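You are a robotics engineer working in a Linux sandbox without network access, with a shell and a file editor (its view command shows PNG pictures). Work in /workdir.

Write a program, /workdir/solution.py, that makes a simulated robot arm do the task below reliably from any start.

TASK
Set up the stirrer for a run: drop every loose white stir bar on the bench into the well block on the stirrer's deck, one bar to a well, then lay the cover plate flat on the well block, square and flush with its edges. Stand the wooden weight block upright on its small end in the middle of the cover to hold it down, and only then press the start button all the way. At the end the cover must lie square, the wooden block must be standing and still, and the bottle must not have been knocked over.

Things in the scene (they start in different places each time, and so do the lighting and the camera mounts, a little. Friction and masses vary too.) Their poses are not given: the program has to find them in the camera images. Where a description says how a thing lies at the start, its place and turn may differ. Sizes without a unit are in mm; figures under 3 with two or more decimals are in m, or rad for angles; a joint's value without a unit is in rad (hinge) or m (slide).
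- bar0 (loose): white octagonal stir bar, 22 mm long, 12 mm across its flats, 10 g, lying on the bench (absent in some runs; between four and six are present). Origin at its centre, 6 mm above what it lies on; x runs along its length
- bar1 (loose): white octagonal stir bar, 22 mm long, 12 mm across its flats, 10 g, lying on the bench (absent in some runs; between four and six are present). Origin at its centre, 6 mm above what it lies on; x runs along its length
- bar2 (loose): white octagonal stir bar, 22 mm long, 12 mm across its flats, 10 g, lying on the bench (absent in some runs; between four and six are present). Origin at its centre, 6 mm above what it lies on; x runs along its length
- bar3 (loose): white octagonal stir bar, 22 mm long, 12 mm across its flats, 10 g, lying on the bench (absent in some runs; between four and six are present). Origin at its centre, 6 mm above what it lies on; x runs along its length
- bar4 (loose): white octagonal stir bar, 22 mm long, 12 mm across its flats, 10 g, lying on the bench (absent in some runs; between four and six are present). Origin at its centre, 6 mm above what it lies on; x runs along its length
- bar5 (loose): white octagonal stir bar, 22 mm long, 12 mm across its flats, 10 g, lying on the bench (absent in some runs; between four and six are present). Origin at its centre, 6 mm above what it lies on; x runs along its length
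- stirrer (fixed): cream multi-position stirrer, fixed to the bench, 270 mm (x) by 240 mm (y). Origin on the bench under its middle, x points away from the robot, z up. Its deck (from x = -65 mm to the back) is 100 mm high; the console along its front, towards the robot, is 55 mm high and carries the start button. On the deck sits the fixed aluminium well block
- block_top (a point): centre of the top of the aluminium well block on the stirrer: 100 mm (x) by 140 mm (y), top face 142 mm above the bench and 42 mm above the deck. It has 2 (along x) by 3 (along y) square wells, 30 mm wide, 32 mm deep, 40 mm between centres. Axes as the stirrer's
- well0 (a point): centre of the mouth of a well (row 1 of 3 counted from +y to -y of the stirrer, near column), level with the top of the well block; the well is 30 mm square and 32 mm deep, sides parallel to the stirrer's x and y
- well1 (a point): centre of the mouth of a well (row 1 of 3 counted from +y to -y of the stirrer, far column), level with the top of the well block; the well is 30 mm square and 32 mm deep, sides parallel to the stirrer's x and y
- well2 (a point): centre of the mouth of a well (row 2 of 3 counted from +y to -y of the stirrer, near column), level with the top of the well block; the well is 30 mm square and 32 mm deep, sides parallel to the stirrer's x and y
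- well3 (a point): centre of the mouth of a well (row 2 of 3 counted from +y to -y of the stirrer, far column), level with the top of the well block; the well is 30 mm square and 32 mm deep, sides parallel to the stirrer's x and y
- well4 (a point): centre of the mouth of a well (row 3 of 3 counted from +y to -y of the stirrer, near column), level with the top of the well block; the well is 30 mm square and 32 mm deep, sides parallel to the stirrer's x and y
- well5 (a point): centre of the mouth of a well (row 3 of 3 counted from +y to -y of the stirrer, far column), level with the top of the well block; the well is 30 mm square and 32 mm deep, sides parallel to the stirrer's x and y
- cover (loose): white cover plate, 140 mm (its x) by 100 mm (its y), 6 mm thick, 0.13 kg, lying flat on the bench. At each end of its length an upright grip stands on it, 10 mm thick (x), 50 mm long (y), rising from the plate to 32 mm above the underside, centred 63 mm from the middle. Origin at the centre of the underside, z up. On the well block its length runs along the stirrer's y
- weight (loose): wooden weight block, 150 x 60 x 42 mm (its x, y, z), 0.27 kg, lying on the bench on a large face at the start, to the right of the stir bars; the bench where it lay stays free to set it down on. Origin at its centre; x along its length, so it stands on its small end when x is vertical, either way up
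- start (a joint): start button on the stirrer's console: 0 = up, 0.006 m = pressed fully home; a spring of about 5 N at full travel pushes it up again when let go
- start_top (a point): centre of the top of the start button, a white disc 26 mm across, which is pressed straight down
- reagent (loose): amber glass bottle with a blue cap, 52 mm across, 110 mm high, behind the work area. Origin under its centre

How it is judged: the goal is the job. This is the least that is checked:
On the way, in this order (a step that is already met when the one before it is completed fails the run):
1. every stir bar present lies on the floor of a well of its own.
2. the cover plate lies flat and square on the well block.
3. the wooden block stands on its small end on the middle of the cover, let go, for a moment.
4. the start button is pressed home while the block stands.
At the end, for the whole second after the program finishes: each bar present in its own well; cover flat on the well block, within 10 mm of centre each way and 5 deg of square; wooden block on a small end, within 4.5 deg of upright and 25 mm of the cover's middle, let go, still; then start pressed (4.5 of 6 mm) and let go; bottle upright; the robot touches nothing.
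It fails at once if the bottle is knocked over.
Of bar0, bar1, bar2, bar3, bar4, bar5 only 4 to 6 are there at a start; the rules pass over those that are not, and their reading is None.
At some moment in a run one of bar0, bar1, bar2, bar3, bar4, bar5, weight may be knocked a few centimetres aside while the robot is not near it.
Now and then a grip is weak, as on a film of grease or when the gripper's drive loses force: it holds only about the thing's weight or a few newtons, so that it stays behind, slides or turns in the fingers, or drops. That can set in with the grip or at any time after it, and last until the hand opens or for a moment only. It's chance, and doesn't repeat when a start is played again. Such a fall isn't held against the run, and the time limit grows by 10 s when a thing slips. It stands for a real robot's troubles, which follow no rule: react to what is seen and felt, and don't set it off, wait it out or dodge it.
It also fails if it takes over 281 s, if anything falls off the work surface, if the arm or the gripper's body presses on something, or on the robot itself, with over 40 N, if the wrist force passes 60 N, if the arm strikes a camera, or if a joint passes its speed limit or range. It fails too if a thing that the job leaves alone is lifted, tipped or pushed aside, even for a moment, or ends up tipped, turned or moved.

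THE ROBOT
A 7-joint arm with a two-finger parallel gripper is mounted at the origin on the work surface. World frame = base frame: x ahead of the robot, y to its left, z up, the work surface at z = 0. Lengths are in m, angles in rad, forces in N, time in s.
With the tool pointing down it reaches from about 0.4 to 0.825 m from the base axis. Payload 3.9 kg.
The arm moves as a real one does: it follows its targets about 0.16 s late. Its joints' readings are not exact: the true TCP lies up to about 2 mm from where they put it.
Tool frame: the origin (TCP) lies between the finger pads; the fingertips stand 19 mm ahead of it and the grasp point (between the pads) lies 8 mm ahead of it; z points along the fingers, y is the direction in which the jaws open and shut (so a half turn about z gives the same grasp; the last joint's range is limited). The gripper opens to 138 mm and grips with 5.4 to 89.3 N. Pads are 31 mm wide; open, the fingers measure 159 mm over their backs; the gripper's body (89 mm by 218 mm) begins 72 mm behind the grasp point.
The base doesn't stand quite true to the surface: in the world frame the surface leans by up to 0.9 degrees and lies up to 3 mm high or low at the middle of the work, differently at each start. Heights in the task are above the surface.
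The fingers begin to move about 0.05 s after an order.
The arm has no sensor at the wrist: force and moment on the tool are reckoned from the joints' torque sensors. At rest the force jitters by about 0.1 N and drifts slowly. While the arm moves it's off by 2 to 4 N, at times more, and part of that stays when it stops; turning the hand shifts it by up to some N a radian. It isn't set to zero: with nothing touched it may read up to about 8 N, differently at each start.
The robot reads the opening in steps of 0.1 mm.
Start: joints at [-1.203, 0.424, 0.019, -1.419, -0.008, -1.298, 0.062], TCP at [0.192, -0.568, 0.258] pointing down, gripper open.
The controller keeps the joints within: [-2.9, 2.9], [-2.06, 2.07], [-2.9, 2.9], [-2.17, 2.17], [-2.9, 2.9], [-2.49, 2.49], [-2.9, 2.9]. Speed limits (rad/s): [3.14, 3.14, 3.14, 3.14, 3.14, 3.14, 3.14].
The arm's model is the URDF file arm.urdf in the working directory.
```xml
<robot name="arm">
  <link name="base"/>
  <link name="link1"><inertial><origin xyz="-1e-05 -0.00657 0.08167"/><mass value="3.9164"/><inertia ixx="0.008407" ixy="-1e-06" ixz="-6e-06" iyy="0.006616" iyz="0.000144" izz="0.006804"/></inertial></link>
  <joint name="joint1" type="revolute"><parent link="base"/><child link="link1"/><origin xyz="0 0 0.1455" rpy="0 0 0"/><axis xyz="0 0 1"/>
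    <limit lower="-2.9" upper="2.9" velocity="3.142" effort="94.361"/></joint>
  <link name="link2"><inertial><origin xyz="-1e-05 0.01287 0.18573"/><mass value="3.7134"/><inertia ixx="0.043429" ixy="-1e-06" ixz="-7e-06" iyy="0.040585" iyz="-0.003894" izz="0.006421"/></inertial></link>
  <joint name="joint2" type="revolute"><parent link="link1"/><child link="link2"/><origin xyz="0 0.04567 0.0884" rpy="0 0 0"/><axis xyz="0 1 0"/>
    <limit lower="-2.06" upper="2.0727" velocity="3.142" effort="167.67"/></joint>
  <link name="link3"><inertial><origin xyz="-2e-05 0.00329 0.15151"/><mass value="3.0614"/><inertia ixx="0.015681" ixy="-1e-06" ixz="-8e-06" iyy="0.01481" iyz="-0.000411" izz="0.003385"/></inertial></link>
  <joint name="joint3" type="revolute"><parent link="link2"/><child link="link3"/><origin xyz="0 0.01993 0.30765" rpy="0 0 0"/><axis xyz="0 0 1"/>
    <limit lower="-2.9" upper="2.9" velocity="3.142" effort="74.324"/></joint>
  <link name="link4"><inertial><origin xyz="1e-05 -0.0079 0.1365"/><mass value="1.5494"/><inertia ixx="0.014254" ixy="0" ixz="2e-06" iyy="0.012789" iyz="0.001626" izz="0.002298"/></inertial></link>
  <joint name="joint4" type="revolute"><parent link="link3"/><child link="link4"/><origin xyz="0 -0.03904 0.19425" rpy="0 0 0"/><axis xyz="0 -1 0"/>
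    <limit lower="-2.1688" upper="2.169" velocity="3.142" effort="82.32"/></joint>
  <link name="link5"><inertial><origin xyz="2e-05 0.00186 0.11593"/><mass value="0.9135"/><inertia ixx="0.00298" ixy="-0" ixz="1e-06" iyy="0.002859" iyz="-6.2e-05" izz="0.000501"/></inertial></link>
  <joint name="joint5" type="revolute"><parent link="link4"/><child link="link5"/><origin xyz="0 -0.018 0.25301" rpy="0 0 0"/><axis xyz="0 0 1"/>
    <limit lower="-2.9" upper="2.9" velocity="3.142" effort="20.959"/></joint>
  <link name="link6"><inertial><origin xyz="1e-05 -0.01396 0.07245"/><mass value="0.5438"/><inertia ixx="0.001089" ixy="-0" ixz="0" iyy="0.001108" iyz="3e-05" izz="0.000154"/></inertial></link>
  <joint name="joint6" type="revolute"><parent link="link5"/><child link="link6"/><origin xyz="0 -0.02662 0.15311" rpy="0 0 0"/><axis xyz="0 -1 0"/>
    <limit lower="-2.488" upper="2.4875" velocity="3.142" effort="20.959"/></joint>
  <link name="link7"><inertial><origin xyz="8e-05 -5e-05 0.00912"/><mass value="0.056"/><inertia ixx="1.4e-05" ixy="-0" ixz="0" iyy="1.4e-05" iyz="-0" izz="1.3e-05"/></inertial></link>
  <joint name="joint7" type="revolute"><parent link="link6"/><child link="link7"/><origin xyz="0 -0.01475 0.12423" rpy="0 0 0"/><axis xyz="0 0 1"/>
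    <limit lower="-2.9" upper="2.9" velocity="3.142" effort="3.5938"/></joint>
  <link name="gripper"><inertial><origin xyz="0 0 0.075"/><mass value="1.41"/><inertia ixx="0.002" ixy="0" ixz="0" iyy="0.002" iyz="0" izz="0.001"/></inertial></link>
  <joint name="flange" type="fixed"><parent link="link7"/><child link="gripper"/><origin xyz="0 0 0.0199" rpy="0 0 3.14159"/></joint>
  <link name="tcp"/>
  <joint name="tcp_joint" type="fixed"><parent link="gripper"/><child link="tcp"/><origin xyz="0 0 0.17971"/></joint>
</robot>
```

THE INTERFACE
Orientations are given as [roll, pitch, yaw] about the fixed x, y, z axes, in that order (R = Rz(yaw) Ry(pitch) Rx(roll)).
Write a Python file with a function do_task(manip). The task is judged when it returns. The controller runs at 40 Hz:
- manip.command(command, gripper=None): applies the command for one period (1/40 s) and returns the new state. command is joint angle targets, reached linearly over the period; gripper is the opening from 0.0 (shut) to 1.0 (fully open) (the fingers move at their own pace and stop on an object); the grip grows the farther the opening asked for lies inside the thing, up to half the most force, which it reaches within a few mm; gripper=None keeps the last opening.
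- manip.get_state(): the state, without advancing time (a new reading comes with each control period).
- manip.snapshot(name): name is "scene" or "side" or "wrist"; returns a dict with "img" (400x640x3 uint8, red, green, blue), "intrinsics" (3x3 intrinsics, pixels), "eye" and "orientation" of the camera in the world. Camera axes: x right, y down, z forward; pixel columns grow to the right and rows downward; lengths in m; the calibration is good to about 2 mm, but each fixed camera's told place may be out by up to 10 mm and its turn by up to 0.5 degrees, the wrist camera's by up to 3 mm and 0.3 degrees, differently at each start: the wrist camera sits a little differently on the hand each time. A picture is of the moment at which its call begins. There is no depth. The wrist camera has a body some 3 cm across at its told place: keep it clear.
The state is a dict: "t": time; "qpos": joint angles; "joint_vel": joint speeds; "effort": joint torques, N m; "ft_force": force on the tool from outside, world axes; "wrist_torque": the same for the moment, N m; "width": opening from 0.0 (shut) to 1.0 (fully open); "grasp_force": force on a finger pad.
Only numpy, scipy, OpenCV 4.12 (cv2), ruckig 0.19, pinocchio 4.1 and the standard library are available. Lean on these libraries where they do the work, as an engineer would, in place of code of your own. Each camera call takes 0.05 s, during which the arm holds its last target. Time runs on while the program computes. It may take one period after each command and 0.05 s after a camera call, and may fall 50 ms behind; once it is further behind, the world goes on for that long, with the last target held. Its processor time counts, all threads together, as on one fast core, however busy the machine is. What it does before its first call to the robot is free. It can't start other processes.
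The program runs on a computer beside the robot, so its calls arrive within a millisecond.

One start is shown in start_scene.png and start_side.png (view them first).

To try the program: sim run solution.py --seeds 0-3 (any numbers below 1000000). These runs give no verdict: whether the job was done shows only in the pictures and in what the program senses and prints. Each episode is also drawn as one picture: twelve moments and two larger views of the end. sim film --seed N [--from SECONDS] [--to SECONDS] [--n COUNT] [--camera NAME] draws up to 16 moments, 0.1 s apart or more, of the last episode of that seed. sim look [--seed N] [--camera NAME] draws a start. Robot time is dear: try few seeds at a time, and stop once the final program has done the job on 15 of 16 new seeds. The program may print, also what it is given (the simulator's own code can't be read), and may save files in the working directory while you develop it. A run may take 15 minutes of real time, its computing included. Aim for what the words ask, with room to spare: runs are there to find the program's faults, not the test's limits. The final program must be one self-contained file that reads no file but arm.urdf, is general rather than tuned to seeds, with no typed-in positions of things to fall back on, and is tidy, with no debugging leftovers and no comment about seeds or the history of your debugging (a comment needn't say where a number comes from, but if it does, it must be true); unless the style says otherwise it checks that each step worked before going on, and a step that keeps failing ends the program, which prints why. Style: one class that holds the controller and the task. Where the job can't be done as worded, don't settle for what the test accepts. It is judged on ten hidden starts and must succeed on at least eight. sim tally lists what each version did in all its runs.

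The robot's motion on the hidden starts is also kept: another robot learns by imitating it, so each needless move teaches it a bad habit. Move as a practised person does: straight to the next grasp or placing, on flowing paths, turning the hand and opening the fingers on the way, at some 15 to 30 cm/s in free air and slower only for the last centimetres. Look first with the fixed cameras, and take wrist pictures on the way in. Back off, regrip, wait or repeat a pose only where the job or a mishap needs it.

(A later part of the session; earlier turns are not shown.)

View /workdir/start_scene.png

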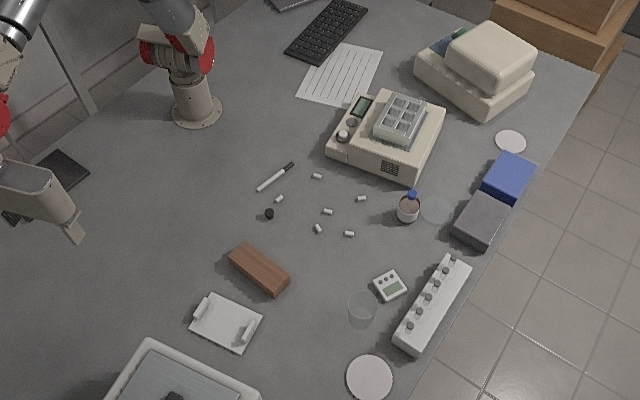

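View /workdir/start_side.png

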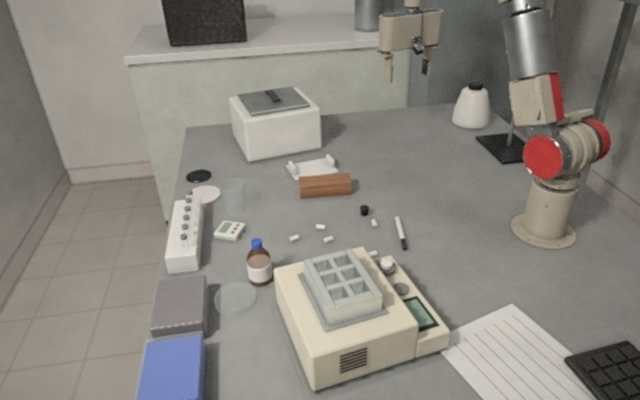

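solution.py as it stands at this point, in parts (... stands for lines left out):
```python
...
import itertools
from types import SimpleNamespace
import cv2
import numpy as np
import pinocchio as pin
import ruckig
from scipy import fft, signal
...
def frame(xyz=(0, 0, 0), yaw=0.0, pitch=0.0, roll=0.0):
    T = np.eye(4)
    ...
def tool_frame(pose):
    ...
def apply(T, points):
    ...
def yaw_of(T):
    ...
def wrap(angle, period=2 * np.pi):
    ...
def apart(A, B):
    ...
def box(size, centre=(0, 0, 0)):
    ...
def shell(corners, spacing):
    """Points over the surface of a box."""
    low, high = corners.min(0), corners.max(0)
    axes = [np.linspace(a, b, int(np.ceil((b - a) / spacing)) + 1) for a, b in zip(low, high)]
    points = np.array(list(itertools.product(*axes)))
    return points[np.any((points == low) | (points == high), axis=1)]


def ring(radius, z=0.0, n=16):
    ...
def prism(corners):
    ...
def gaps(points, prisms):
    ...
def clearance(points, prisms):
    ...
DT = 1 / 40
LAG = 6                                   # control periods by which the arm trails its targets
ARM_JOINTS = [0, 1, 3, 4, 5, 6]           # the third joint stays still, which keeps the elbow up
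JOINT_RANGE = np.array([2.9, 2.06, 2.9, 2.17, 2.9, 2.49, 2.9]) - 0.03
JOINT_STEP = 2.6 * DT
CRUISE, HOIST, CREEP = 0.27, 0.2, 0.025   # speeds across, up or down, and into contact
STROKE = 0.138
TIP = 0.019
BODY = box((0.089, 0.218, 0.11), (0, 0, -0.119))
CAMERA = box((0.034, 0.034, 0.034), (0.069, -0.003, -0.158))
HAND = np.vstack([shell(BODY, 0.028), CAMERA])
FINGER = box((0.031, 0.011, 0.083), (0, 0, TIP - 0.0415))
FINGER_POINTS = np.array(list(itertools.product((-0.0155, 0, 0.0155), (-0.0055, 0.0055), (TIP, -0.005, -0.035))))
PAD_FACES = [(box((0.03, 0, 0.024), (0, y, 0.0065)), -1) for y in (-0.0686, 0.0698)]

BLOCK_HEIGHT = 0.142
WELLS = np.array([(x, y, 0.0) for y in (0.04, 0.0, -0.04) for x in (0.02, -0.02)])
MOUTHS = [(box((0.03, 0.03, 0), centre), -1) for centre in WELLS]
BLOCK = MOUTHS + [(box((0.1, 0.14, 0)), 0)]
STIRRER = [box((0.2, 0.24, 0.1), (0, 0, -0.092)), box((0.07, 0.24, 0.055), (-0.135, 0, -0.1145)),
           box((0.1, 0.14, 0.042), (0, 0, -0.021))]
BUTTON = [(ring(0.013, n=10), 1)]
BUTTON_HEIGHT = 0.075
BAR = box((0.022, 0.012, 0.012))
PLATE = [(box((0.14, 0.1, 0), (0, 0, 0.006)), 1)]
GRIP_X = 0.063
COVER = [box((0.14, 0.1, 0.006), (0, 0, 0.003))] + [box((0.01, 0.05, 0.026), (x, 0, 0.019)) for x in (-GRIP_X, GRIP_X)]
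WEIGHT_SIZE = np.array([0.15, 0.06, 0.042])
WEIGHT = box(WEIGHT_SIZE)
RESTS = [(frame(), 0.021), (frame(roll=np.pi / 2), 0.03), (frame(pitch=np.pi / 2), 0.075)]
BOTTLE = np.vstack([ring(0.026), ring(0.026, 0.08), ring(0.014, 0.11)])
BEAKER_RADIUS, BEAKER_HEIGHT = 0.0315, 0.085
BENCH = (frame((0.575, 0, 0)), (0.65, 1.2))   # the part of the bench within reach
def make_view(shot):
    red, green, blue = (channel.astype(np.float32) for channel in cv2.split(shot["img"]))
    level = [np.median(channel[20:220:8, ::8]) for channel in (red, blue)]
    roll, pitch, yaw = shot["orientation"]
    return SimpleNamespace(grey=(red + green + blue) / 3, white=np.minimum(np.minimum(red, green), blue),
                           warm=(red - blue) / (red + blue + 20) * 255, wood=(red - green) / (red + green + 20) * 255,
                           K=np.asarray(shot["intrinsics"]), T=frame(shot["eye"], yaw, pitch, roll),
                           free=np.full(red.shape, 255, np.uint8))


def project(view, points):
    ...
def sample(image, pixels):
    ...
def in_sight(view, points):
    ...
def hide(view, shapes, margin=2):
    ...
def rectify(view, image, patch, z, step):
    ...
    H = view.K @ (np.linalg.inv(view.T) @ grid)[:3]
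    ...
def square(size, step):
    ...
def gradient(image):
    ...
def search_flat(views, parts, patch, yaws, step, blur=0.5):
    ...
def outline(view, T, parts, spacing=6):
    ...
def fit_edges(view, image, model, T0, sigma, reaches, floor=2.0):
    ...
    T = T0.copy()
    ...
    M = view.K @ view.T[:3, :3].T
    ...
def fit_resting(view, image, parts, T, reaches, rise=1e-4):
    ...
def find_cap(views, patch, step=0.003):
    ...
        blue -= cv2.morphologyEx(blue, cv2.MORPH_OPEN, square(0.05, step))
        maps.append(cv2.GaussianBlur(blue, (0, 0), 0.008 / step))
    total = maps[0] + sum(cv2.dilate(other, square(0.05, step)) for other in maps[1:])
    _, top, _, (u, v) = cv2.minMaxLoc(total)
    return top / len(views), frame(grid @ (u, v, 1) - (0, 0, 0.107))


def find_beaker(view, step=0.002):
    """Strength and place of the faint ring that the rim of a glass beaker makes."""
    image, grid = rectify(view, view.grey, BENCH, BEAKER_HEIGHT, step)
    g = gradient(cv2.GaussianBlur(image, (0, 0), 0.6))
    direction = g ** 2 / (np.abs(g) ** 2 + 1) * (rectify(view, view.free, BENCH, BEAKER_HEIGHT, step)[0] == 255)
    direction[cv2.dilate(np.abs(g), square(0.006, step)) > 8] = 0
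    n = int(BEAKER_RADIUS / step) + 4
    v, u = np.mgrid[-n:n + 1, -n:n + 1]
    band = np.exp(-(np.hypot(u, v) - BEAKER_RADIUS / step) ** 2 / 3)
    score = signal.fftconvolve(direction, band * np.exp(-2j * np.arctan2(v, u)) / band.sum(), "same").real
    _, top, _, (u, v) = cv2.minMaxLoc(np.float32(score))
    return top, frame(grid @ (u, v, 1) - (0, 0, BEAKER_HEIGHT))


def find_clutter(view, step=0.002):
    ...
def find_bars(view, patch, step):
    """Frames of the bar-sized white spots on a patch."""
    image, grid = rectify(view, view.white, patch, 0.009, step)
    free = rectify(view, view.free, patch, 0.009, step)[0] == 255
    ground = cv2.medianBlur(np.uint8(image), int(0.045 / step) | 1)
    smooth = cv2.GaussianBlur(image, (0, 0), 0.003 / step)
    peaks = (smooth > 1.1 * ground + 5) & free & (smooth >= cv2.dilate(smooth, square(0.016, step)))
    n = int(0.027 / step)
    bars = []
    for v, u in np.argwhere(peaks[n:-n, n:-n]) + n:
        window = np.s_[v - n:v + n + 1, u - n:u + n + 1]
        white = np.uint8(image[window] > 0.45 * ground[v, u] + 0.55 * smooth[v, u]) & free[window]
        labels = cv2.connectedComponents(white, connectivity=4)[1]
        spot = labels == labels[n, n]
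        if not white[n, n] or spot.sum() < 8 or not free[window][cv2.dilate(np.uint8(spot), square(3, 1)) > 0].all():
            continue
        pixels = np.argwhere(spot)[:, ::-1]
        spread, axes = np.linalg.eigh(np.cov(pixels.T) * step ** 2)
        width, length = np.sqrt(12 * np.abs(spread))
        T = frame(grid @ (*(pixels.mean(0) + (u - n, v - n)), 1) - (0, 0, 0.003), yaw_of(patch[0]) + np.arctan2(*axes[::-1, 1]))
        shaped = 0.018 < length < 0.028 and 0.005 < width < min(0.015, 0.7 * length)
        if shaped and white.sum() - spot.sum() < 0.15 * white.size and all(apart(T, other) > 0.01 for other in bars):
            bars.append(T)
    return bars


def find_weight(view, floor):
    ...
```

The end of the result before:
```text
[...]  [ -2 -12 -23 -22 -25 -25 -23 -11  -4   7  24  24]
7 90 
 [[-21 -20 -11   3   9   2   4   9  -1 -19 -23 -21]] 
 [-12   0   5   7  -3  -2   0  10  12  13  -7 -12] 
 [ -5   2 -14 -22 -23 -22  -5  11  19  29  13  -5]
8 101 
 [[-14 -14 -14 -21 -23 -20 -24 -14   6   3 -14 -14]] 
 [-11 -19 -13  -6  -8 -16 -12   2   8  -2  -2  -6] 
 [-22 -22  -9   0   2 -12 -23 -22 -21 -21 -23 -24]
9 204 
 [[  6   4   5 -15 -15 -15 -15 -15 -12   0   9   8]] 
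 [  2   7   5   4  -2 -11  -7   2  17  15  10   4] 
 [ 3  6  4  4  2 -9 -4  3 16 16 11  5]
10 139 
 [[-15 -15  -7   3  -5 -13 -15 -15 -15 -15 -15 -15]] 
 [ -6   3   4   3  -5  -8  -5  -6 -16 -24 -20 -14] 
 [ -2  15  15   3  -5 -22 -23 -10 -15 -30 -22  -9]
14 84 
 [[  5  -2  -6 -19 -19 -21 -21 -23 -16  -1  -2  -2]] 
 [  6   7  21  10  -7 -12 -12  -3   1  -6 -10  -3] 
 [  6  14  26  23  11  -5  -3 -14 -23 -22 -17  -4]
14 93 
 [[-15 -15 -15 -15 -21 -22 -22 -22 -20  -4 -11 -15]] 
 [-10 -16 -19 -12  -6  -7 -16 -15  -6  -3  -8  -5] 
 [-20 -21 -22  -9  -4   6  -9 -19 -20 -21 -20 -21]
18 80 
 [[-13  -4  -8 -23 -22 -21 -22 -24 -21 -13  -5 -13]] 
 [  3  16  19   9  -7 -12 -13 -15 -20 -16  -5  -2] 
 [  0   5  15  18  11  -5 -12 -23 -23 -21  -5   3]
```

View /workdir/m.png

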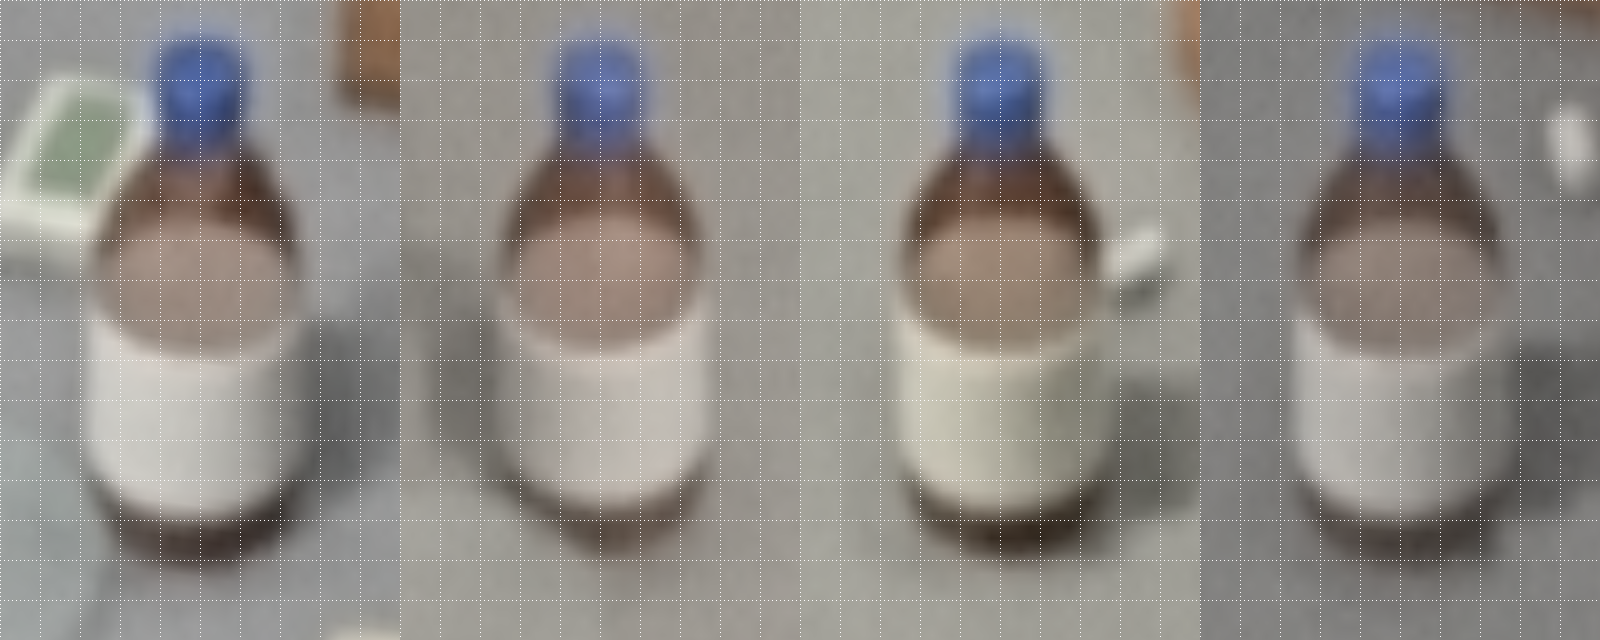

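```bash
cd /workdir; export OPENBLAS_NUM_THREADS=1; python - <<'E'
s=open('solution.py').read()
s=s.replace("HAND = np.vstack([shell(BODY, 0.028), CAMERA])","HAND = np.vstack([shell(box((0.089, 0.218, 0), (0, 0, -0.064)), (0.023, 0.013, 1)), shell(BODY, (0.05, 0.028, 0.037)), CAMERA])")
s=s.replace("axes = [np.linspace(a, b, int(np.ceil((b - a) / spacing)) + 1) for a, b in zip(low, high)]","axes = [np.linspace(a, b, int(n) + 1) for a, b, n in zip(low, high, np.ceil((high - low) / spacing))]")
s=s.replace('''    level = [np.median(channel[20:220:8, ::8]) for channel in (red, blue)]\n''','')
s=s.replace("def find_beaker(view, step=0.002):\n    \"\"\"Strength and place of the faint ring that the rim of a glass beaker makes.\"\"\"","def find_beakers(view, step=0.002):\n    \"\"\"The likeliest places of a glass beaker, which shows only as the faint ring of its rim.\"\"\"")
s=s.replace('''    score = signal.fftconvolve(direction, band * np.exp(-2j * np.arctan2(v, u)) / band.sum(), "same").real
    _, top, _, (u, v) = cv2.minMaxLoc(np.float32(score))
    return top, frame(grid @ (u, v, 1) - (0, 0, BEAKER_HEIGHT))
''','''    score = np.float32(signal.fftconvolve(direction, band * np.exp(-2j * np.arctan2(v, u)) / band.sum(), "same").real)
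    peaks = np.argwhere((score > 0.25) & (score >= cv2.dilate(score, square(0.08, step))))
    return [frame(grid @ (u, v, 1) - (0, 0, BEAKER_HEIGHT)) for v, u in sorted(peaks, key=lambda p: -score[tuple(p)])[:3]]
''')
s=s.replace("shaped = 0.018 < length < 0.028 and 0.005 < width < min(0.015, 0.7 * length)","shaped = 0.017 < length < 0.029 and 0.005 < width < min(0.016, 0.72 * length)")
open('head.py','w').write(s)
E
cat > tail.py <<'E'


# ---------------------------------------------------------------- controller and task

class StirrerSetup:
    """Moves the hand along overlapping smooth strokes, keeps track of the bench, and does the job."""

    def __init__(self, manip):
        self.manip = manip
        self.model = pin.buildModelFromUrdf("arm.urdf")
        self.data = self.model.createData()
        self.tcp = self.model.getFrameId("tcp")
        self.otg = ruckig.Ruckig(1)
        self.state = manip.get_state()
        self.q = np.array(self.state["qpos"])
        T = self.hand_frame()
        self.path = np.array([[*T[:3, 3], yaw_of(T), 0.0]])   # the last commanded pose, then those to come
        self.opening = STROKE
        self.forces = [np.array(self.state["ft_force"])]
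        self.mount_error = np.zeros(3)
        self.scene_error = None
        self.heights = {}                                     # measurements (x, y, z, sigma) of the bench's surface
        self.lean = np.zeros(3)
        self.filled = np.zeros(len(WELLS), bool)
        self.bars, self.phantoms = [], []
        self.block_seen = False

    def run(self):
        self.survey()
        self.load_wells()
        self.attempt("laying the cover", self.lay_cover)
        self.attempt("standing the weight", self.stand_weight)
        self.attempt("pressing start", self.press_start)

    def attempt(self, what, step, tries=5):
        """Repeat a step, which returns what went wrong if anything did."""
        for _ in range(tries):
            trouble = step()
            if not trouble:
                return
            print(f"{self.state['t']:.1f} s, {what}: {trouble}")
        raise RuntimeError(f"{what} failed {tries} times: {trouble}")

    # ------------------------------------------------------------ motion

    def hand_frame(self):
        """Where the joint readings put the tool."""
        pin.framesForwardKinematics(self.model, self.data, np.array(self.state["qpos"]))
        return self.data.oMf[self.tcp].homogeneous.copy()

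    def solve(self, pose, q, rounds=2):
        goal, q = tool_frame(pose), q.copy()
        for _ in range(rounds):
            J = pin.computeFrameJacobian(self.model, self.data, q, self.tcp, pin.LOCAL_WORLD_ALIGNED)[:, ARM_JOINTS]
            now = pin.updateFramePlacement(self.model, self.data, self.tcp)
            error = np.r_[goal[:3, 3] - now.translation, pin.log3(goal[:3, :3] @ now.rotation.T)]
            q[ARM_JOINTS] += np.clip(np.linalg.solve(J.T @ J + 1e-5 * np.eye(6), J.T @ error), -0.4, 0.4)
        return q

    def reachable(self, pose):
        bearing = np.arctan2(pose[1], pose[0])
        q = np.array([bearing, 0.6, self.q[2], -1.5, 0, -1.0, wrap(bearing - pose[3])])
        q = self.solve(pose, q, 8)
        return np.all(np.abs(q) < JOINT_RANGE - 0.03) and q[3] < -0.45 and q[5] < -0.3 and abs(bearing - pose[3]) < 2.6

    @property
    def width(self):
        return self.state["width"] * STROKE

    @property
    def force(self):
        return np.mean(self.forces[-3:], axis=0)

    def tick(self):
        """Command the next pose of the path for one period."""
        if len(self.path) > 1:
            self.path = self.path[1:]
        q = np.clip(self.solve(self.path[0], self.q), -JOINT_RANGE, JOINT_RANGE)
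        self.q += (q - self.q) / max(1.0, np.abs(q - self.q).max() / JOINT_STEP)
        self.state = self.manip.command(self.q.copy(), float(np.clip(self.opening / STROKE, 0, 1)))
        self.forces = self.forces[-11:] + [np.array(self.state["ft_force"])]

    def play(self, ticks=None, alarm=lambda: False):
        """Follow the path for some periods, or to its end; False if the alarm cut it short."""
        for _ in range(len(self.path) - 1 if ticks is None else ticks):
            self.tick()
            if alarm():
                return False
        return True

    def profile(self, delta, speed):
        """Progress from 0 to 1 in each period of a jerk-limited stroke."""
        length = max(np.linalg.norm(delta[:3]), 0.2 * abs(delta[3]), 0.3 * abs(delta[4]), 1e-5)
        order, trajectory = ruckig.InputParameter(1), ruckig.Trajectory(1)
        order.target_position, order.max_velocity = [length], [speed]
        order.max_acceleration, order.max_jerk = [0.8], [4.0]
        self.otg.calculate(order, trajectory)
        times = np.linspace(0, trajectory.duration, int(np.ceil(trajectory.duration / DT)) + 1)
        return np.array([trajectory.at_time(t)[0][0] for t in times]) / length

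    def stroke(self, delta, speed, start=0):
        """Add a displacement to the path, on top of what is under way; returns the period in which it ends."""
        delta = np.r_[delta, np.zeros(5 - len(delta))]
        progress = self.profile(delta, speed)
        end = start + len(progress)
        self.path = np.vstack([self.path, np.tile(self.path[-1], (max(0, end - len(self.path)), 1))])
        self.path[start:end] += progress[:, None] * delta
        self.path[end:] += delta
        return end - 1

    def halt(self):
        """Drop the rest of the path and brake smoothly."""
        step = self.path[min(1, len(self.path) - 1)] - self.path[0]
        n = 10 if np.abs(step).max() > 1e-4 else 1
        self.path = self.path[0] + np.r_[0, np.cumsum(np.cos(np.arange(1, n) / n * np.pi / 2) ** 2)][:, None] * step

    def hand_points(self, opening):
        return np.vstack([HAND] + [FINGER_POINTS + (0, side * (opening / 2 + 0.0055), 0) for side in (-1, 1)])

    def route(self, goal, obstacles, load=np.zeros((0, 3)), lift=0.015, drop=0.035, creep=0.012, speed=0.06):
        """Plan an arc to a pose: up, across and down overlap as far as the obstacles allow.

        It leaves straight up by lift, arrives straight down from drop, and takes the last creep at the given speed.
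        """
        start, goal = self.path[-1], np.array(goal, float)
        across = (goal - start) * (1, 1, 0, 1, 1)
        progress = self.profile(across, CRUISE)
        span = np.linalg.norm(across * (1, 1, 0, 0.11, 0.11))
        points = np.vstack([self.hand_points(self.opening), load])
        knots = np.linspace(0, 1, int(span / 0.025) + 3)
        floor = []
        for s in knots:
            pose = start + s * across
            placed = apply(tool_frame(pose), points)
            beside, above = gaps(placed, obstacles)
            sunk = max(above[beside < 0.022].min(initial=np.inf), -np.inf)
            floor.append(max(pose[2] + 0.018 - min(sunk, placed[:, 2].min() - self.bench_z(pose)), -1))
        floor = np.interp(progress, knots, floor)
        floor = np.maximum(floor, np.minimum(start[2] + lift, goal[2] + drop))
        leaving, arriving = progress * span > 0.002, (1 - progress) * span > 0.002
        top = max(floor[leaving & arriving].max(initial=-1), start[2] + lift, goal[2] + drop)
        floor[0] = max(floor[0], start[2] + lift)
        up = start[2] + (top - start[2]) * self.profile(np.r_[0, 0, top - start[2], 0, 0], HOIST)
        down = top + (goal[2] + creep - top) * self.profile(np.r_[0, 0, goal[2] + creep - top, 0, 0], HOIST)
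        ticks = np.arange(len(progress))
        rise_floor = np.minimum(np.maximum(floor, start[2] + lift * leaving), top)
        wait = int(max(0, (np.searchsorted(up, rise_floor - 1e-4) - ticks)[leaving].max(initial=0)))
        fall_floor = np.minimum(np.maximum(floor, goal[2] + drop), top)
        begin = (ticks + wait - np.searchsorted(-down, -fall_floor + 1e-4))[arriving].max(initial=0)
        begin = int(max(begin, len(up) - 8, 0))
        self.stroke((0, 0, top - start[2]), HOIST)
        self.stroke(across, CRUISE, wait)
        end = self.stroke((0, 0, goal[2] + creep - top), HOIST, begin)
        if creep:
            self.stroke((0, 0, -creep), speed, max(begin, end - 6))

    def settle(self, tolerance=0.001, alarm=lambda: False):
        """Finish the path and let the arm catch up; False if the alarm went off."""
        if not self.play(alarm=alarm):
            return False
        for _ in range(24):
            if np.linalg.norm(self.hand_frame()[:3, 3] - self.path[0, :3]) < tolerance:
                break
            if not self.play(1, alarm):
                return False
        return True

    def land(self, limit, alarm=lambda: False):
        """Follow the path down, but stop where something pushes up by limit; True if something did."""
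        while self.path[0, 2] - self.path[-1, 2] > 0.012 or np.abs(self.path[0] - self.path[-1])[[0, 1, 3, 4]].max() > 0.002:
            if not self.play(1, alarm):
                return False
        rest = np.mean(self.forces[-6:], axis=0)[2]

        def pushed():
            return self.force[2] - rest > limit

        self.settle(alarm=lambda: pushed() or alarm())
        if not pushed():
            return False
        self.path = self.path[-1:].copy()
        self.path[0, 2] = self.hand_frame()[2, 3]
        return True

    def grip(self, thickness, slack=0.003):
        """Close on a thing; True if the fingers stop at about its thickness."""
        self.opening = max(0.0, thickness - 0.009)
        for k in range(40):
            before = self.width
            self.tick()
            if k > 4 and abs(self.width - before) < 0.00025:
                break
        self.held = self.width
        return thickness - 0.003 < self.held < thickness + slack

    def release(self, opening):
        self.opening = opening
        self.play(16, lambda: self.width > opening - 0.003)

    # ------------------------------------------------------------ the picture of the bench

    def bench_z(self, place):
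        return self.lean @ (1, place[0] - BENCH[0][0, 3], place[1])

    def bench_patch(self, centre=BENCH[0][:2, 3], size=BENCH[1], z=0.0):
        return frame((*centre[:2], self.bench_z(centre) + z), 0, -self.lean[1], self.lean[2]), size

    def note_height(self, name, place, z, sigma):
        """Take a measured height of the bench into the plane that stands for it."""
        self.heights[name] = (place[0] - BENCH[0][0, 3], place[1], z, sigma)
        x, y, z, sigma = np.array(list(self.heights.values())).T
        rows = np.vstack([np.c_[np.ones_like(x), x, y] / sigma[:, None], np.diag(1 / np.array([0.003, 0.008, 0.008]))])
        self.lean = np.linalg.lstsq(rows, np.r_[z / sigma, np.zeros(3)], rcond=None)[0]

    def shapes(self, *left_out):
        """Convex shapes of the large things."""
        things = {"stirrer": (self.block, STIRRER), "bottle": (self.bottle, [BOTTLE]),
                  "cover": (self.cover, COVER), "weight": (self.weight, [WEIGHT])}
        return [apply(T, part) for name, (T, parts) in things.items() if name not in left_out for part in parts]

    def obstacles(self, *left_out, bar=None):
        """Everything on the bench as upright prisms, but for the named things and the given bar."""
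        rounds = [(self.bottle, 0.026, 0.085), (self.bottle, 0.019, 0.11)]
        rounds += [(T, BEAKER_RADIUS, BEAKER_HEIGHT) for T in self.beakers]
        prisms = [(*T[:2, 3], 0, 0, 0, radius, self.bench_z(T[:2, 3]) + height) for T, radius, height in rounds]
        prisms += [prism(shape) for shape in self.shapes("bottle", *left_out)]
        prisms += [prism(apply(T, BAR)) for T in self.bars if T is not bar]
        prisms += [p for p in self.clutter if bar is None or gaps([bar[:3, 3]], [p])[0] > 0.004]
        return np.array(prisms)

    def hand_shapes(self, width):
        fingers = [FINGER + (0, side * (width / 2 + 0.0055), 0) for side in (-1, 1)]
        return fingers + [box((0.036, 0.24, 0.02), (0, 0, -0.067))]

    def look(self, camera, load=()):
        """Take a picture, with the robot and the shapes it holds (in the tool frame) blanked out."""
        moving = len(self.path) > 4
        if moving:   # the targets stand still for two periods: lead by one before and catch up by one after
            self.path = self.path[1:]
            self.tick()
            self.path = self.path[1:]
        T = self.hand_frame()
        view = make_view(self.manip.snapshot(camera))
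        shapes = [apply(T, shape) for shape in self.hand_shapes(self.width) + list(load)]
        if camera == "wrist":
            view.T[:3, 3] -= T[:3, :3] @ self.mount_error
            view.free[305:] = 0
        else:
            joints = [box((0.13, 0.13, 0.13), self.data.oMi[k].translation) for k in (1, 2, 4, 6, 7)]
            shapes += [apply(T, BODY)] + [np.vstack(pair) for pair in zip(joints, joints[1:])]
            if camera == "scene" and self.scene_error is not None:
                view.T[:2, 3] -= self.scene_error
        view.hand = T
        return hide(view, shapes, 3)

    def play_to_view(self, points, height, alarm=lambda: False):
        """Follow the path to the best moment for a wrist picture of some points, while still height above its end."""
        eye = hide(self.eye, self.hand_shapes(self.opening), 8)
        heights = self.path[:, 2] - self.path[-1, 2]
        far = np.linalg.norm(self.path[:, :2] - self.path[-1, :2], axis=1) > 0.06
        last = max(np.flatnonzero((heights >= height) | far), default=0)
        moments = np.arange(last, -1, -3)
        scores = [in_sight(eye, apply(np.linalg.inv(tool_frame(self.path[k])), points)) - 0.002 * (last - k) for k in moments]
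        return self.play(moments[np.argmax(scores)] + LAG - 2, alarm)

    def survey(self):
        """Find everything with the fixed cameras, and the wrist camera's true place from the finger pads."""
        scene, side = self.look("scene"), self.look("side")
        scene.free[:], side.free[:] = 255, 255
        patch = self.bench_patch(z=BLOCK_HEIGHT)
        score, self.block = search_flat([scene, side], MOUTHS, patch, np.radians(np.arange(-30, 31, 5)), 0.004)
        if score < 0.3:
            raise RuntimeError("the well block is not to be seen")
        self.block = fit_resting(scene, scene.grey, BLOCK, self.block, (2, 2, 1))[0]
        strength, self.bottle = find_cap([scene, side], BENCH)
        if strength < 12:
            raise RuntimeError("the bottle is not to be seen")
        bare = hide(scene, [apply(self.block, part) for part in STIRRER] + [apply(self.bottle, BOTTLE)], 4)
        self.cover, self.weight = self.find_cover(bare), self.find_weight(bare)
        if self.cover is None or self.weight is None:
            raise RuntimeError("the cover or the weight is not to be seen")
        self.beakers, self.clutter = find_beakers(bare), []
        self.update_bars(scene)
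        small = find_clutter(hide(scene, self.shapes() + [apply(T, BAR * 1.5) for T in self.bars], 5))
        self.clutter = [prism(points + (0, 0, 0.014)) for points in small]
        self.state = self.manip.get_state()
        eye = make_view(self.manip.snapshot("wrist"))
        eye.T = np.linalg.inv(self.hand_frame()) @ eye.T
        points, normals, signs = outline(eye, np.eye(4), PAD_FACES, 3)
        inner = normals[:, 0] * points[:, 1] < 0
        pads, share, _ = fit_edges(eye, eye.grey, (points[inner], normals[inner], signs[inner]), np.eye(4),
                                   [0.003] * 3 + [1e-4] * 3, (16, 8, 3, 2), 8)
        if share > 0.6:
            self.mount_error = pads[:3, 3]
        eye.T[:3, 3] -= self.mount_error
        eye.free[:] = 0
        eye.free[12:300, 12:-12] = 255
        self.eye = eye

    def find_cover(self, view, centre=BENCH[0][:2, 3], size=BENCH[1]):
        score, T = search_flat([view], PLATE, self.bench_patch(centre, size), np.radians(np.arange(0, 180, 6)), 0.004, 1.5)
        T, share, _ = fit_resting(view, view.grey, PLATE, frame(T[:3, 3], yaw_of(T)), (3, 2, 1))
        return T if score > 0.35 and share > 0.35 else None

    def find_weight(self, view, floor=0.0):
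        overlap, T = find_weight(view, floor)
        return fit_resting(view, view.warm, [(WEIGHT, 1)], T, (3, 2, 2))[0] if overlap > 0.65 else None

    def update_bars(self, view, close=False):
        """Merge the bars that a view shows with those known; a close view overrules a distant one."""
        view = hide(view, self.shapes(), 6 if close else 1)
        patch = self.bench_patch(view.T[:2, 3] + 0.25 * view.T[:2, 2], (0.5, 0.5)) if close else self.bench_patch()
        seen = [T for T in find_bars(view, patch, 0.00125 if close else 0.0015) if 0.33 < np.hypot(*T[:2, 3]) < 0.8]
        if close and self.scene_error is None:
            self.anchor(seen)
        inside = np.linalg.inv(patch[0])
        missing = [old for old in self.bars if all(apart(old, T) > 0.015 for T in seen)]
        gone = [old for old in missing if in_sight(view, apply(old, BAR * 2)) == 1
                and np.all(np.abs(apply(inside, old[:3, 3])[:2]) < np.array(patch[1]) / 2 - 0.03)]
        if close:
            self.phantoms += gone
        else:
            seen = [next((old for old in self.bars if apart(old, T) < 0.008), T) for T in seen
                    if all(apart(T, phantom) > 0.008 for phantom in self.phantoms)]
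        self.bars = seen + [old for old in missing if not any(old is T for T in gone)]

    def anchor(self, seen):
        """Shift all that the scene camera placed, so that its bars agree with the wrist camera's."""
        errors = np.array([old[:2, 3] - T[:2, 3] for old in self.bars for T in seen if apart(old, T) < 0.024])
        if len(errors):
            agreement = np.linalg.norm(errors[:, None] - errors, axis=2) < 0.005
            self.scene_error = errors[agreement[np.argmax(agreement.sum(1))]].mean(0)
            for T in [self.block, self.bottle, self.cover, self.weight] + self.beakers + self.bars:
                T[:2, 3] -= self.scene_error
            for p in self.clutter:
                p[:2] -= self.scene_error

    def watch_bench(self):
        """Look over the bench from the scene camera for what has moved."""
        view = self.look("scene")
        if in_sight(view, apply(self.weight, WEIGHT)) == 1:
            T = self.find_weight(hide(view, self.shapes("weight", "cover"), 4), self.bench_z(self.weight[:2, 3]))
            if T is not None and (apart(T, self.weight) > 0.008 or abs(T[:3, 0] @ self.weight[:3, 0]) < 0.995):
                self.weight = T
        self.update_bars(view)

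    def see_bottle(self, view):
        if in_sight(view, apply(self.bottle, ring(0.03, 0.11))) == 1:
            strength, T = find_cap([view], self.bench_patch(self.bottle[:2, 3], (0.09, 0.09)), 0.0015)
            if strength > 15 and apart(T, self.bottle) < 0.02:
                self.bottle = frame(T[:3, 3])

    def see_weight(self, view):
        """Refine the weight from a wrist picture; its apparent size also tells the height of the bench."""
        T, share, variance = fit_resting(view, view.warm, [(WEIGHT, 1)], self.weight, (16, 8, 4, 2, 2), 0.005)
        if share > 0.4:
            self.weight = T
            if variance < 0.0015 ** 2 and T[2, 3] < 0.04:
                self.note_height("weight", T[:2, 3], apply(T, WEIGHT)[:, 2].min(), 0.0012)
        return share > 0.4

    def see_block(self, view):
        T = self.block.copy()
        if not self.block_seen:
            T[2, 3] = self.bench_z(T[:2, 3]) + BLOCK_HEIGHT
            T = search_flat([view], MOUTHS, (T, (0.19, 0.19)), np.radians([-2.5, 0, 2.5]), 0.002)[1]
        T, share, variance = fit_resting(view, view.grey, BLOCK, T, (6, 4, 2, 2), 0.005)
        if share > 0.35 and variance < 0.001 ** 2:
            self.block, self.block_seen = T, True
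            self.note_height("block", T[:2, 3], T[2, 3] - BLOCK_HEIGHT, 0.001)

    # ------------------------------------------------------------ the bars

    def choose(self, grasps, obstacles, enough=0.01):
        """The grasp that best trades its cost against the room it leaves around the hand."""
        best, top = None, -np.inf
        for grasp in sorted(grasps, key=lambda g: g.cost):
            if enough - grasp.cost <= top:
                break
            grasp.room = clearance(apply(tool_frame(grasp.pose), self.hand_points(grasp.opening)), obstacles)
            score = min(grasp.room, enough) - grasp.cost + min(grasp.room - 0.003, 0)
            if score > top and self.reachable(grasp.pose):
                best, top = grasp, score
        return best

    def plan_bar_grasp(self, bar, like=None):
        """Across the bar with the hand upright if there is room, else turned or tilted away from what is near."""
        now = self.path[-1] if like is None else like.pose
        floor = bar[2, 3] - 0.006 if bar[2, 3] > 0.03 else self.bench_z(bar[:2, 3])
        bearing = np.arctan2(bar[1, 3], bar[0, 3])
        grasps = []
        for turn, tilt in itertools.product(np.radians(np.arange(0, 360, 15)), (0, 0.25, -0.25, 0.45, -0.45, 0.62, -0.62)):
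            yaw = bearing + wrap(yaw_of(bar) + turn - bearing)
            skew = abs(wrap(turn, np.pi / 2))
            cost = 0.001 * abs(np.sin(turn)) + 0.004 * min(skew / 0.5, 1) + 0.007 * tilt ** 2 + 0.002 * abs(tilt)
            cost += (0.0003 if like is None else 0.002) * abs(yaw - now[3]) + 0.0002 * abs(yaw - bearing) ** 2
            thickness = 0.012 * abs(np.cos(turn)) + 0.022 * abs(np.sin(turn))
            shift = 0.011 * np.sin(tilt) - np.clip(0.02 * tilt, -0.009, 0.009)
            height = 0.0025 + 0.0155 * abs(np.sin(tilt)) + TIP * np.cos(tilt)
            ahead = shift + TIP * np.sin(tilt) - 0.011 * np.sin(tilt)
            pose = np.array([bar[0, 3] + ahead * np.cos(yaw), bar[1, 3] + ahead * np.sin(yaw), floor + height, yaw, tilt])
            grasps.append(SimpleNamespace(pose=pose, opening=thickness + 0.014, thickness=thickness, cost=cost, bar=bar,
                                          centre=np.array([*bar[:2, 3], floor + 0.006])))
        near = self.obstacles(bar=bar)
        return self.choose(grasps, near[gaps([bar[:3, 3]], near)[0][:, 0] < 0.2])

    def load_wells(self):
        self.attempt("loading a bar", self.load_bar)
        while self.bars and not self.filled.all():
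            self.attempt("loading a bar", self.load_bar)
        if self.filled.sum() < 4:
            raise RuntimeError(f"only {self.filled.sum()} bars were found")

    def load_bar(self):
        if not self.bars:
            return None
        here = self.path[-1, :2]
        for bar in sorted(self.bars, key=lambda T: np.linalg.norm(T[:2, 3] - here)):
            grasp = self.plan_bar_grasp(bar)
            if grasp is not None and grasp.room > 0.006:
                break
        if grasp is None:
            return "the bar is out of reach"
        trouble = self.pick_bar(grasp)
        if trouble:
            self.halt()
            self.release(self.opening + 0.016)
        return trouble or self.drop_bar()

    def pick_bar(self, grasp):
        self.opening = grasp.opening
        self.route(grasp.pose, self.obstacles(bar=grasp.bar), lift=0.012)
        if self.scene_error is None:
            self.play_to_view(np.vstack([apply(self.weight, WEIGHT)] + [T[:3, 3] for T in self.bars]), 0.2)
            view = self.look("wrist")
            self.update_bars(view, close=True)
            self.see_weight(view)
        for _ in range(3):
            self.play_to_view(apply(grasp.bar, BAR * 2), 0.1)
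            view = self.look("wrist")
            self.update_bars(view, close=True)
            self.see_bottle(view)
            bar = min(self.bars, key=lambda T: apart(T, grasp.bar), default=None)
            if bar is None:
                return "the bar is gone"
            grasp = self.plan_bar_grasp(bar, like=grasp)
            if grasp is None or grasp.room < 0:
                return "there is no room for the hand"
            change = grasp.pose - self.path[-1]
            self.opening = grasp.opening
            if np.linalg.norm(change * (1, 1, 0, 0.06, 0.06)) < 0.025:
                self.stroke(change, 0.1)
                break
            self.halt()
            self.route(grasp.pose, self.obstacles(bar=bar), lift=0, drop=0.1)
        if self.land(7):
            lowest = apply(self.hand_frame(), FINGER)[:, 2].min()
            if abs(lowest - self.bench_z(grasp.centre)) > 0.007:
                return "the hand met something on the way down"
            self.note_height(len(self.heights), grasp.centre, lowest, 0.0005)
            self.stroke((0, 0, 0.002), CREEP)
        self.bars = [T for T in self.bars if T is not bar]
        self.opening = 0.0
        if not self.grip(0.012, 0.015):
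            return "the fingers missed the bar"
        inside = apply(np.linalg.inv(self.hand_frame()), grasp.centre) * (1, 0, 1)
        self.bar_in_hand = inside
        return None

    def drop_bar(self):
        """Carry the bar to the farthest empty well, so that it never passes over a full one, and let it go."""
        well = np.flatnonzero(~self.filled)[0]
        start = self.path[-1]

        def goal():
            place = apply(self.block, WELLS[well])
            bearing = np.arctan2(place[1], place[0])
            turns = yaw_of(self.block) + np.arange(-2, 3) * np.pi / 2
            poses = [np.array([0, 0, 0, yaw, start[4]]) for yaw in turns]
            for pose in sorted(poses, key=lambda p: abs(p[3] - start[3]) + 0.4 * abs(p[3] - bearing)):
                T = tool_frame(pose)
                pose[:3] = place - apply(T, self.bar_in_hand)
                pose[2] = place[2] + 0.003 - apply(T, FINGER)[:, 2].min()
                if self.reachable(pose):
                    return pose
            raise RuntimeError("the well is out of reach")

        def lost():
            return self.width < 0.009

        self.route(goal(), self.obstacles(), lift=0.02, drop=0.02, creep=0.008)
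        if self.play_to_view(apply(self.block, np.vstack([corners for corners, _ in BLOCK])), 0.018, lost):
            self.see_block(self.look("wrist", [BAR * 1.5 + self.bar_in_hand]))
            self.stroke(goal() - self.path[-1], 0.06)
            self.settle(0.0008, lost)
        if lost():
            self.halt()
            return self.recover_bar()
        self.release(self.held + 0.014)
        self.filled[well] = True
        self.watch_bench()
        self.look("wrist")
        return None

    def recover_bar(self):
        self.opening = 0.03
        self.route(np.r_[apply(self.block, (0, -0.1, 0.08)), self.path[-1, 3], 0], self.obstacles(), drop=0, creep=0)
        self.settle(0.005)
        self.watch_bench()
        self.look("wrist")
        return "the bar slipped"

    # ------------------------------------------------------------ the cover

    def plan_cover_grasp(self):
        """By one of the cover's grips, preferring the one nearer the robot and the least turning."""
        grasps = []
        for end, side, height in itertools.product((-1, 1), (-1, 1), (0.011, 0.016)):
            place = apply(self.cover, (end * GRIP_X, 0, height + TIP))
            bearing = np.arctan2(place[1], place[0])
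            yaw = bearing + wrap(yaw_of(self.cover) + side * np.pi / 2 - bearing)
            cost = 0.04 * np.hypot(*place[:2]) - 0.02 + 0.001 * abs(yaw - bearing) + 0.4 * (height - 0.011)
            grasps.append(SimpleNamespace(pose=np.r_[place, yaw, 0], opening=0.03, cost=cost, end=end))
        return self.choose(grasps, self.obstacles("cover"))

    def see_cover(self, view, T):
        yaws = np.radians([-6, -3, 0, 3, 6])
        T = search_flat([view], PLATE, (T, (0.24, 0.24)), yaws, 0.0025, 1.0)[1]
        T, share, variance = fit_resting(view, view.grey, PLATE, T, (6, 4, 2, 2), 0.001)
        return T if share > 0.3 else None

    def lay_cover(self):
        self.cover[2, 3] = self.bench_z(self.cover[:2, 3])
        grasp = self.plan_cover_grasp()
        if grasp is None:
            return "the cover is out of reach"
        self.opening = grasp.opening
        self.route(grasp.pose, self.obstacles("cover"), drop=0.045)
        self.play_to_view(apply(self.cover, COVER[0]), 0.1)
        T = self.see_cover(self.look("wrist"), self.cover)
        if T is None:
            self.halt()
            return "the cover is not where it was"
        self.cover = T
        grasp = self.plan_cover_grasp()
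        self.stroke(grasp.pose - self.path[-1], 0.1)
        if self.land(8):
            return "the hand met something on the way down"
        if not self.grip(0.01):
            self.release(0.03)
            return "the fingers missed the grip"
        held = np.linalg.inv(self.hand_frame()) @ self.cover
        held = frame((held[0, 3], GRIP_X * np.sign(held[1, 3]), held[2, 3]), np.pi / 2, 0, np.pi)
        load = apply(held, np.vstack([shell(part, 0.025) for part in COVER]))

        def goal():
            options = [self.block @ frame(yaw=side * np.pi / 2) @ np.linalg.inv(held) for side in (-1, 1)]
            T = min(options, key=lambda T: abs(yaw_of(T) - yaw_of(self.block)))
            return np.r_[T[:3, 3] - (0, 0, 0.003), yaw_of(T), 0]

        def lost():
            return abs(self.width - self.held) > 0.002

        self.route(goal(), self.obstacles("cover"), load, lift=0.04, drop=0.025, speed=CREEP)
        self.play_to_view(apply(self.block, BLOCK[-1][0]), 0.024, lost)
        self.look("wrist")
        self.land(4, lost)
        if lost():
            self.halt()
            raise RuntimeError("the cover slipped")
        self.release(0.03)
        self.cover = self.block @ frame(yaw=np.pi / 2)
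        return None

    # ------------------------------------------------------------ the weight

    def plan_weight_grasp(self):
        T = self.weight
        axis = T[:3, 0] * np.sign(T[:2, 0] @ T[:2, 3])
        thickness = WEIGHT_SIZE[1] if abs(T[2, 2]) > 0.7 else WEIGHT_SIZE[2]
        top = apply(T, WEIGHT)[:, 2].max()
        grasps = []
        for along, depth, margin in itertools.product((-0.008, 0.002, -0.022, -0.035), (0.028, 0.019), (0.02, 0.011)):
            pose = np.r_[T[:2, 3] + along * axis[:2], top - depth + TIP, np.arctan2(axis[1], axis[0]), 0]
            cost = 0.12 * abs(along + 0.008) + 0.3 * (0.028 - depth) + 0.15 * (0.02 - margin)
            grasps.append(SimpleNamespace(pose=pose, opening=thickness + margin, thickness=thickness, cost=cost))
        return self.choose(grasps, self.obstacles("weight"), 0.008)

    def stand_weight(self):
        self.watch_bench()
        grasp = self.plan_weight_grasp()
        if grasp is None:
            return "the weight is out of reach"
        self.route(grasp.pose, self.obstacles(), lift=0.04, drop=0.05)
        self.play(12)
        self.look("wrist")
        self.play(8)
        self.opening = grasp.opening
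        self.play_to_view(apply(self.weight, WEIGHT), 0.11)
        if not self.see_weight(self.look("wrist")):
            self.halt()
            return "the weight is not where it was"
        grasp = self.plan_weight_grasp()
        self.opening = grasp.opening
        self.stroke(grasp.pose - self.path[-1], 0.1)
        if self.land(8):
            return "the hand met something on the way down"
        if not self.grip(grasp.thickness):
            self.release(grasp.opening)
            return "the fingers missed the weight"
        centre = apply(np.linalg.inv(self.hand_frame()), self.weight[:3, 3]) * (1, 0, 1)
        held = frame(centre, roll=0 if grasp.thickness > 0.05 else np.pi / 2)
        load = apply(held, shell(WEIGHT, 0.03))

        def goal():
            pose = np.array([0, 0, 0, yaw_of(self.block) - np.pi / 2, np.pi / 2])
            pose[:3] = apply(self.cover, (0, 0, 0.006 + 0.075 - 0.003)) - apply(tool_frame(pose), held[:3, 3])
            return pose

        def lost():
            return abs(self.width - self.held) > 0.003

        self.route(goal(), self.obstacles("weight"), load, lift=0.04, drop=0.03, speed=CREEP)
        self.play_to_view(apply(self.cover, COVER[0]), 0.028, lost)
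        self.look("wrist")
        self.land(5, lost)
        if lost():
            self.halt()
            raise RuntimeError("the weight slipped")
        self.release(grasp.thickness + 0.024)
        self.weight = self.hand_frame() @ held
        self.stroke(-0.11 * self.hand_frame()[:3, 2], HOIST)
        self.play(len(self.path) - 10)
        self.look("wrist")
        self.look("side")
        return None

    # ------------------------------------------------------------ the button

    def press_start(self):
        button = self.block @ frame((-0.135, -0.07, BUTTON_HEIGHT - BLOCK_HEIGHT))
        self.opening = 0.0
        goal = np.r_[button[:3, 3] + (0, 0, TIP + 0.02), yaw_of(self.block), 0]
        self.route(goal, self.obstacles(), lift=0, drop=0.06, creep=0)
        self.play_to_view(apply(button, ring(0.02)), 0.05)
        self.look("wrist")
        self.settle()
        self.look("wrist")
        self.stroke((0, 0, -0.04), 0.015)
        rest = self.force[2]
        self.play(alarm=lambda: self.force[2] - rest > 11)
        self.halt()
        self.play(8)
        self.stroke((0, 0, 0.07), HOIST)
        self.settle()
        self.look("side")
        self.look("scene")


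def do_task(manip):
    try:
        StirrerSetup(manip).run()
    except RuntimeError as reason:
        print("Stopped:", reason)
E
cat > devtail.py <<'E'


_do = do_task
def do_task(manip):
    import pickle, time, traceback, sys
    rec = dict(cmd=[], shots=[], notes=[])
    class M:
        def get_state(s): return manip.get_state()
        def command(s, q, g=None):
            st = manip.command(q, g); rec['cmd'].append((q, g, st, sys._getframe(1).f_locals['self'].path[0].copy())); return st
        def snapshot(s, n):
            st = manip.get_state(); d = manip.snapshot(n)
            f = sys._getframe(1); me = f.f_locals['self']
            know = {k: (np.array(v).copy() if v is not None else None) for k, v in vars(me).items() if k in ('block','cover','weight','bottle','bars','lean','mount_error','filled','scene_error','button')}
            rec['shots'].append(dict(d, name=n, state=st, who=f.f_back.f_code.co_name, know=know)); return d
    job = StirrerSetup(M())
    try:
        job.run()
    except Exception:
        print(traceback.format_exc()[-900:])
    print('heights', {k: np.round(v, 4).tolist() for k, v in job.heights.items()}, 'filled', job.filled.sum())
    for n in ('wrist', 'side', 'scene'):
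        rec['shots'].append(dict(manip.snapshot(n), name=n, state=manip.get_state(), who='end', know=rec['shots'][-1]['know']))
    f = f'data/r_{time.time_ns()}.pkl'; print(f)
    pickle.dump(rec, open(f, 'wb'))
E
cat > run.sh <<'E'
#!/bin/bash
# usage: run.sh seeds
cd /workdir; export OPENBLAS_NUM_THREADS=1
cat head.py tail.py > solution.py; cat solution.py devtail.py $2 > dev.py
sim run dev.py --seeds $1 > last.log; cat last.log
python - <<'P'
import re,os
for s,f in re.findall(r'seed (\d+): [^\n]*\n(?:  [^\n]*\n)*?    (data/r_\d+.pkl)',open('last.log').read()): os.rename(f,f'data/run_{int(s):03d}.pkl')
P
E
chmod +x run.sh
cat > fake.py <<'E'
# kinematic dry run on a saved start: catches coding errors without robot time
import sys,pickle,numpy as np,time
from solution import *
import solution
d=pickle.load(open(f'data/start_{int(sys.argv[1]):03d}.pkl','rb'))
class M:
    def __init__(s): s.st=dict(d['state']);s.n=0;s.t=time.process_time();s.Q=[]
    def get_state(s): return s.st
    def command(s,q,g):
        s.n+=1;s.Q.append(q);s.st=dict(s.st,qpos=q.copy(),t=s.n/40,width=max(g,(job.opening+.009)/.138 if job.opening>.0035 else .012/.138) if job.gripping else g);return s.st
    def snapshot(s,n): return d[n]
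m=M();job=StirrerSetup(m);job.gripping=False
g0=job.grip;r0=job.release
def grip(*a): job.gripping=True;g0(*a);return True
def release(o): job.gripping=False;r0(o)
job.grip=grip;job.release=release
job.survey();job.scene_error=np.zeros(2)
job.update_bars=lambda *a,**k:None;job.see_block=job.see_bottle=lambda v:None;job.see_weight=lambda v:True;job.see_cover=lambda v,T:T;job.watch_bench=lambda:None
job.load_wells();print(m.n/40);job.lay_cover();print(m.n/40);job.stand_weight();print(m.n/40);job.press_start();print(m.n/40)
Q=np.array(m.Q);print(np.abs(np.diff(Q,axis=0)).max(0)*40,np.abs(Q).max(0))
E
cat head.py tail.py > solution.py; python fake.py 2
```

```text
27.15
34.925
42.725
49.225
[0.8873789  0.76386588 0.         1.95901035 2.16858748 1.78833992
 1.72378591] [1.19461514 0.7851928  0.0263356  2.01221837 1.52495446 2.02656002
 1.74431235]
```

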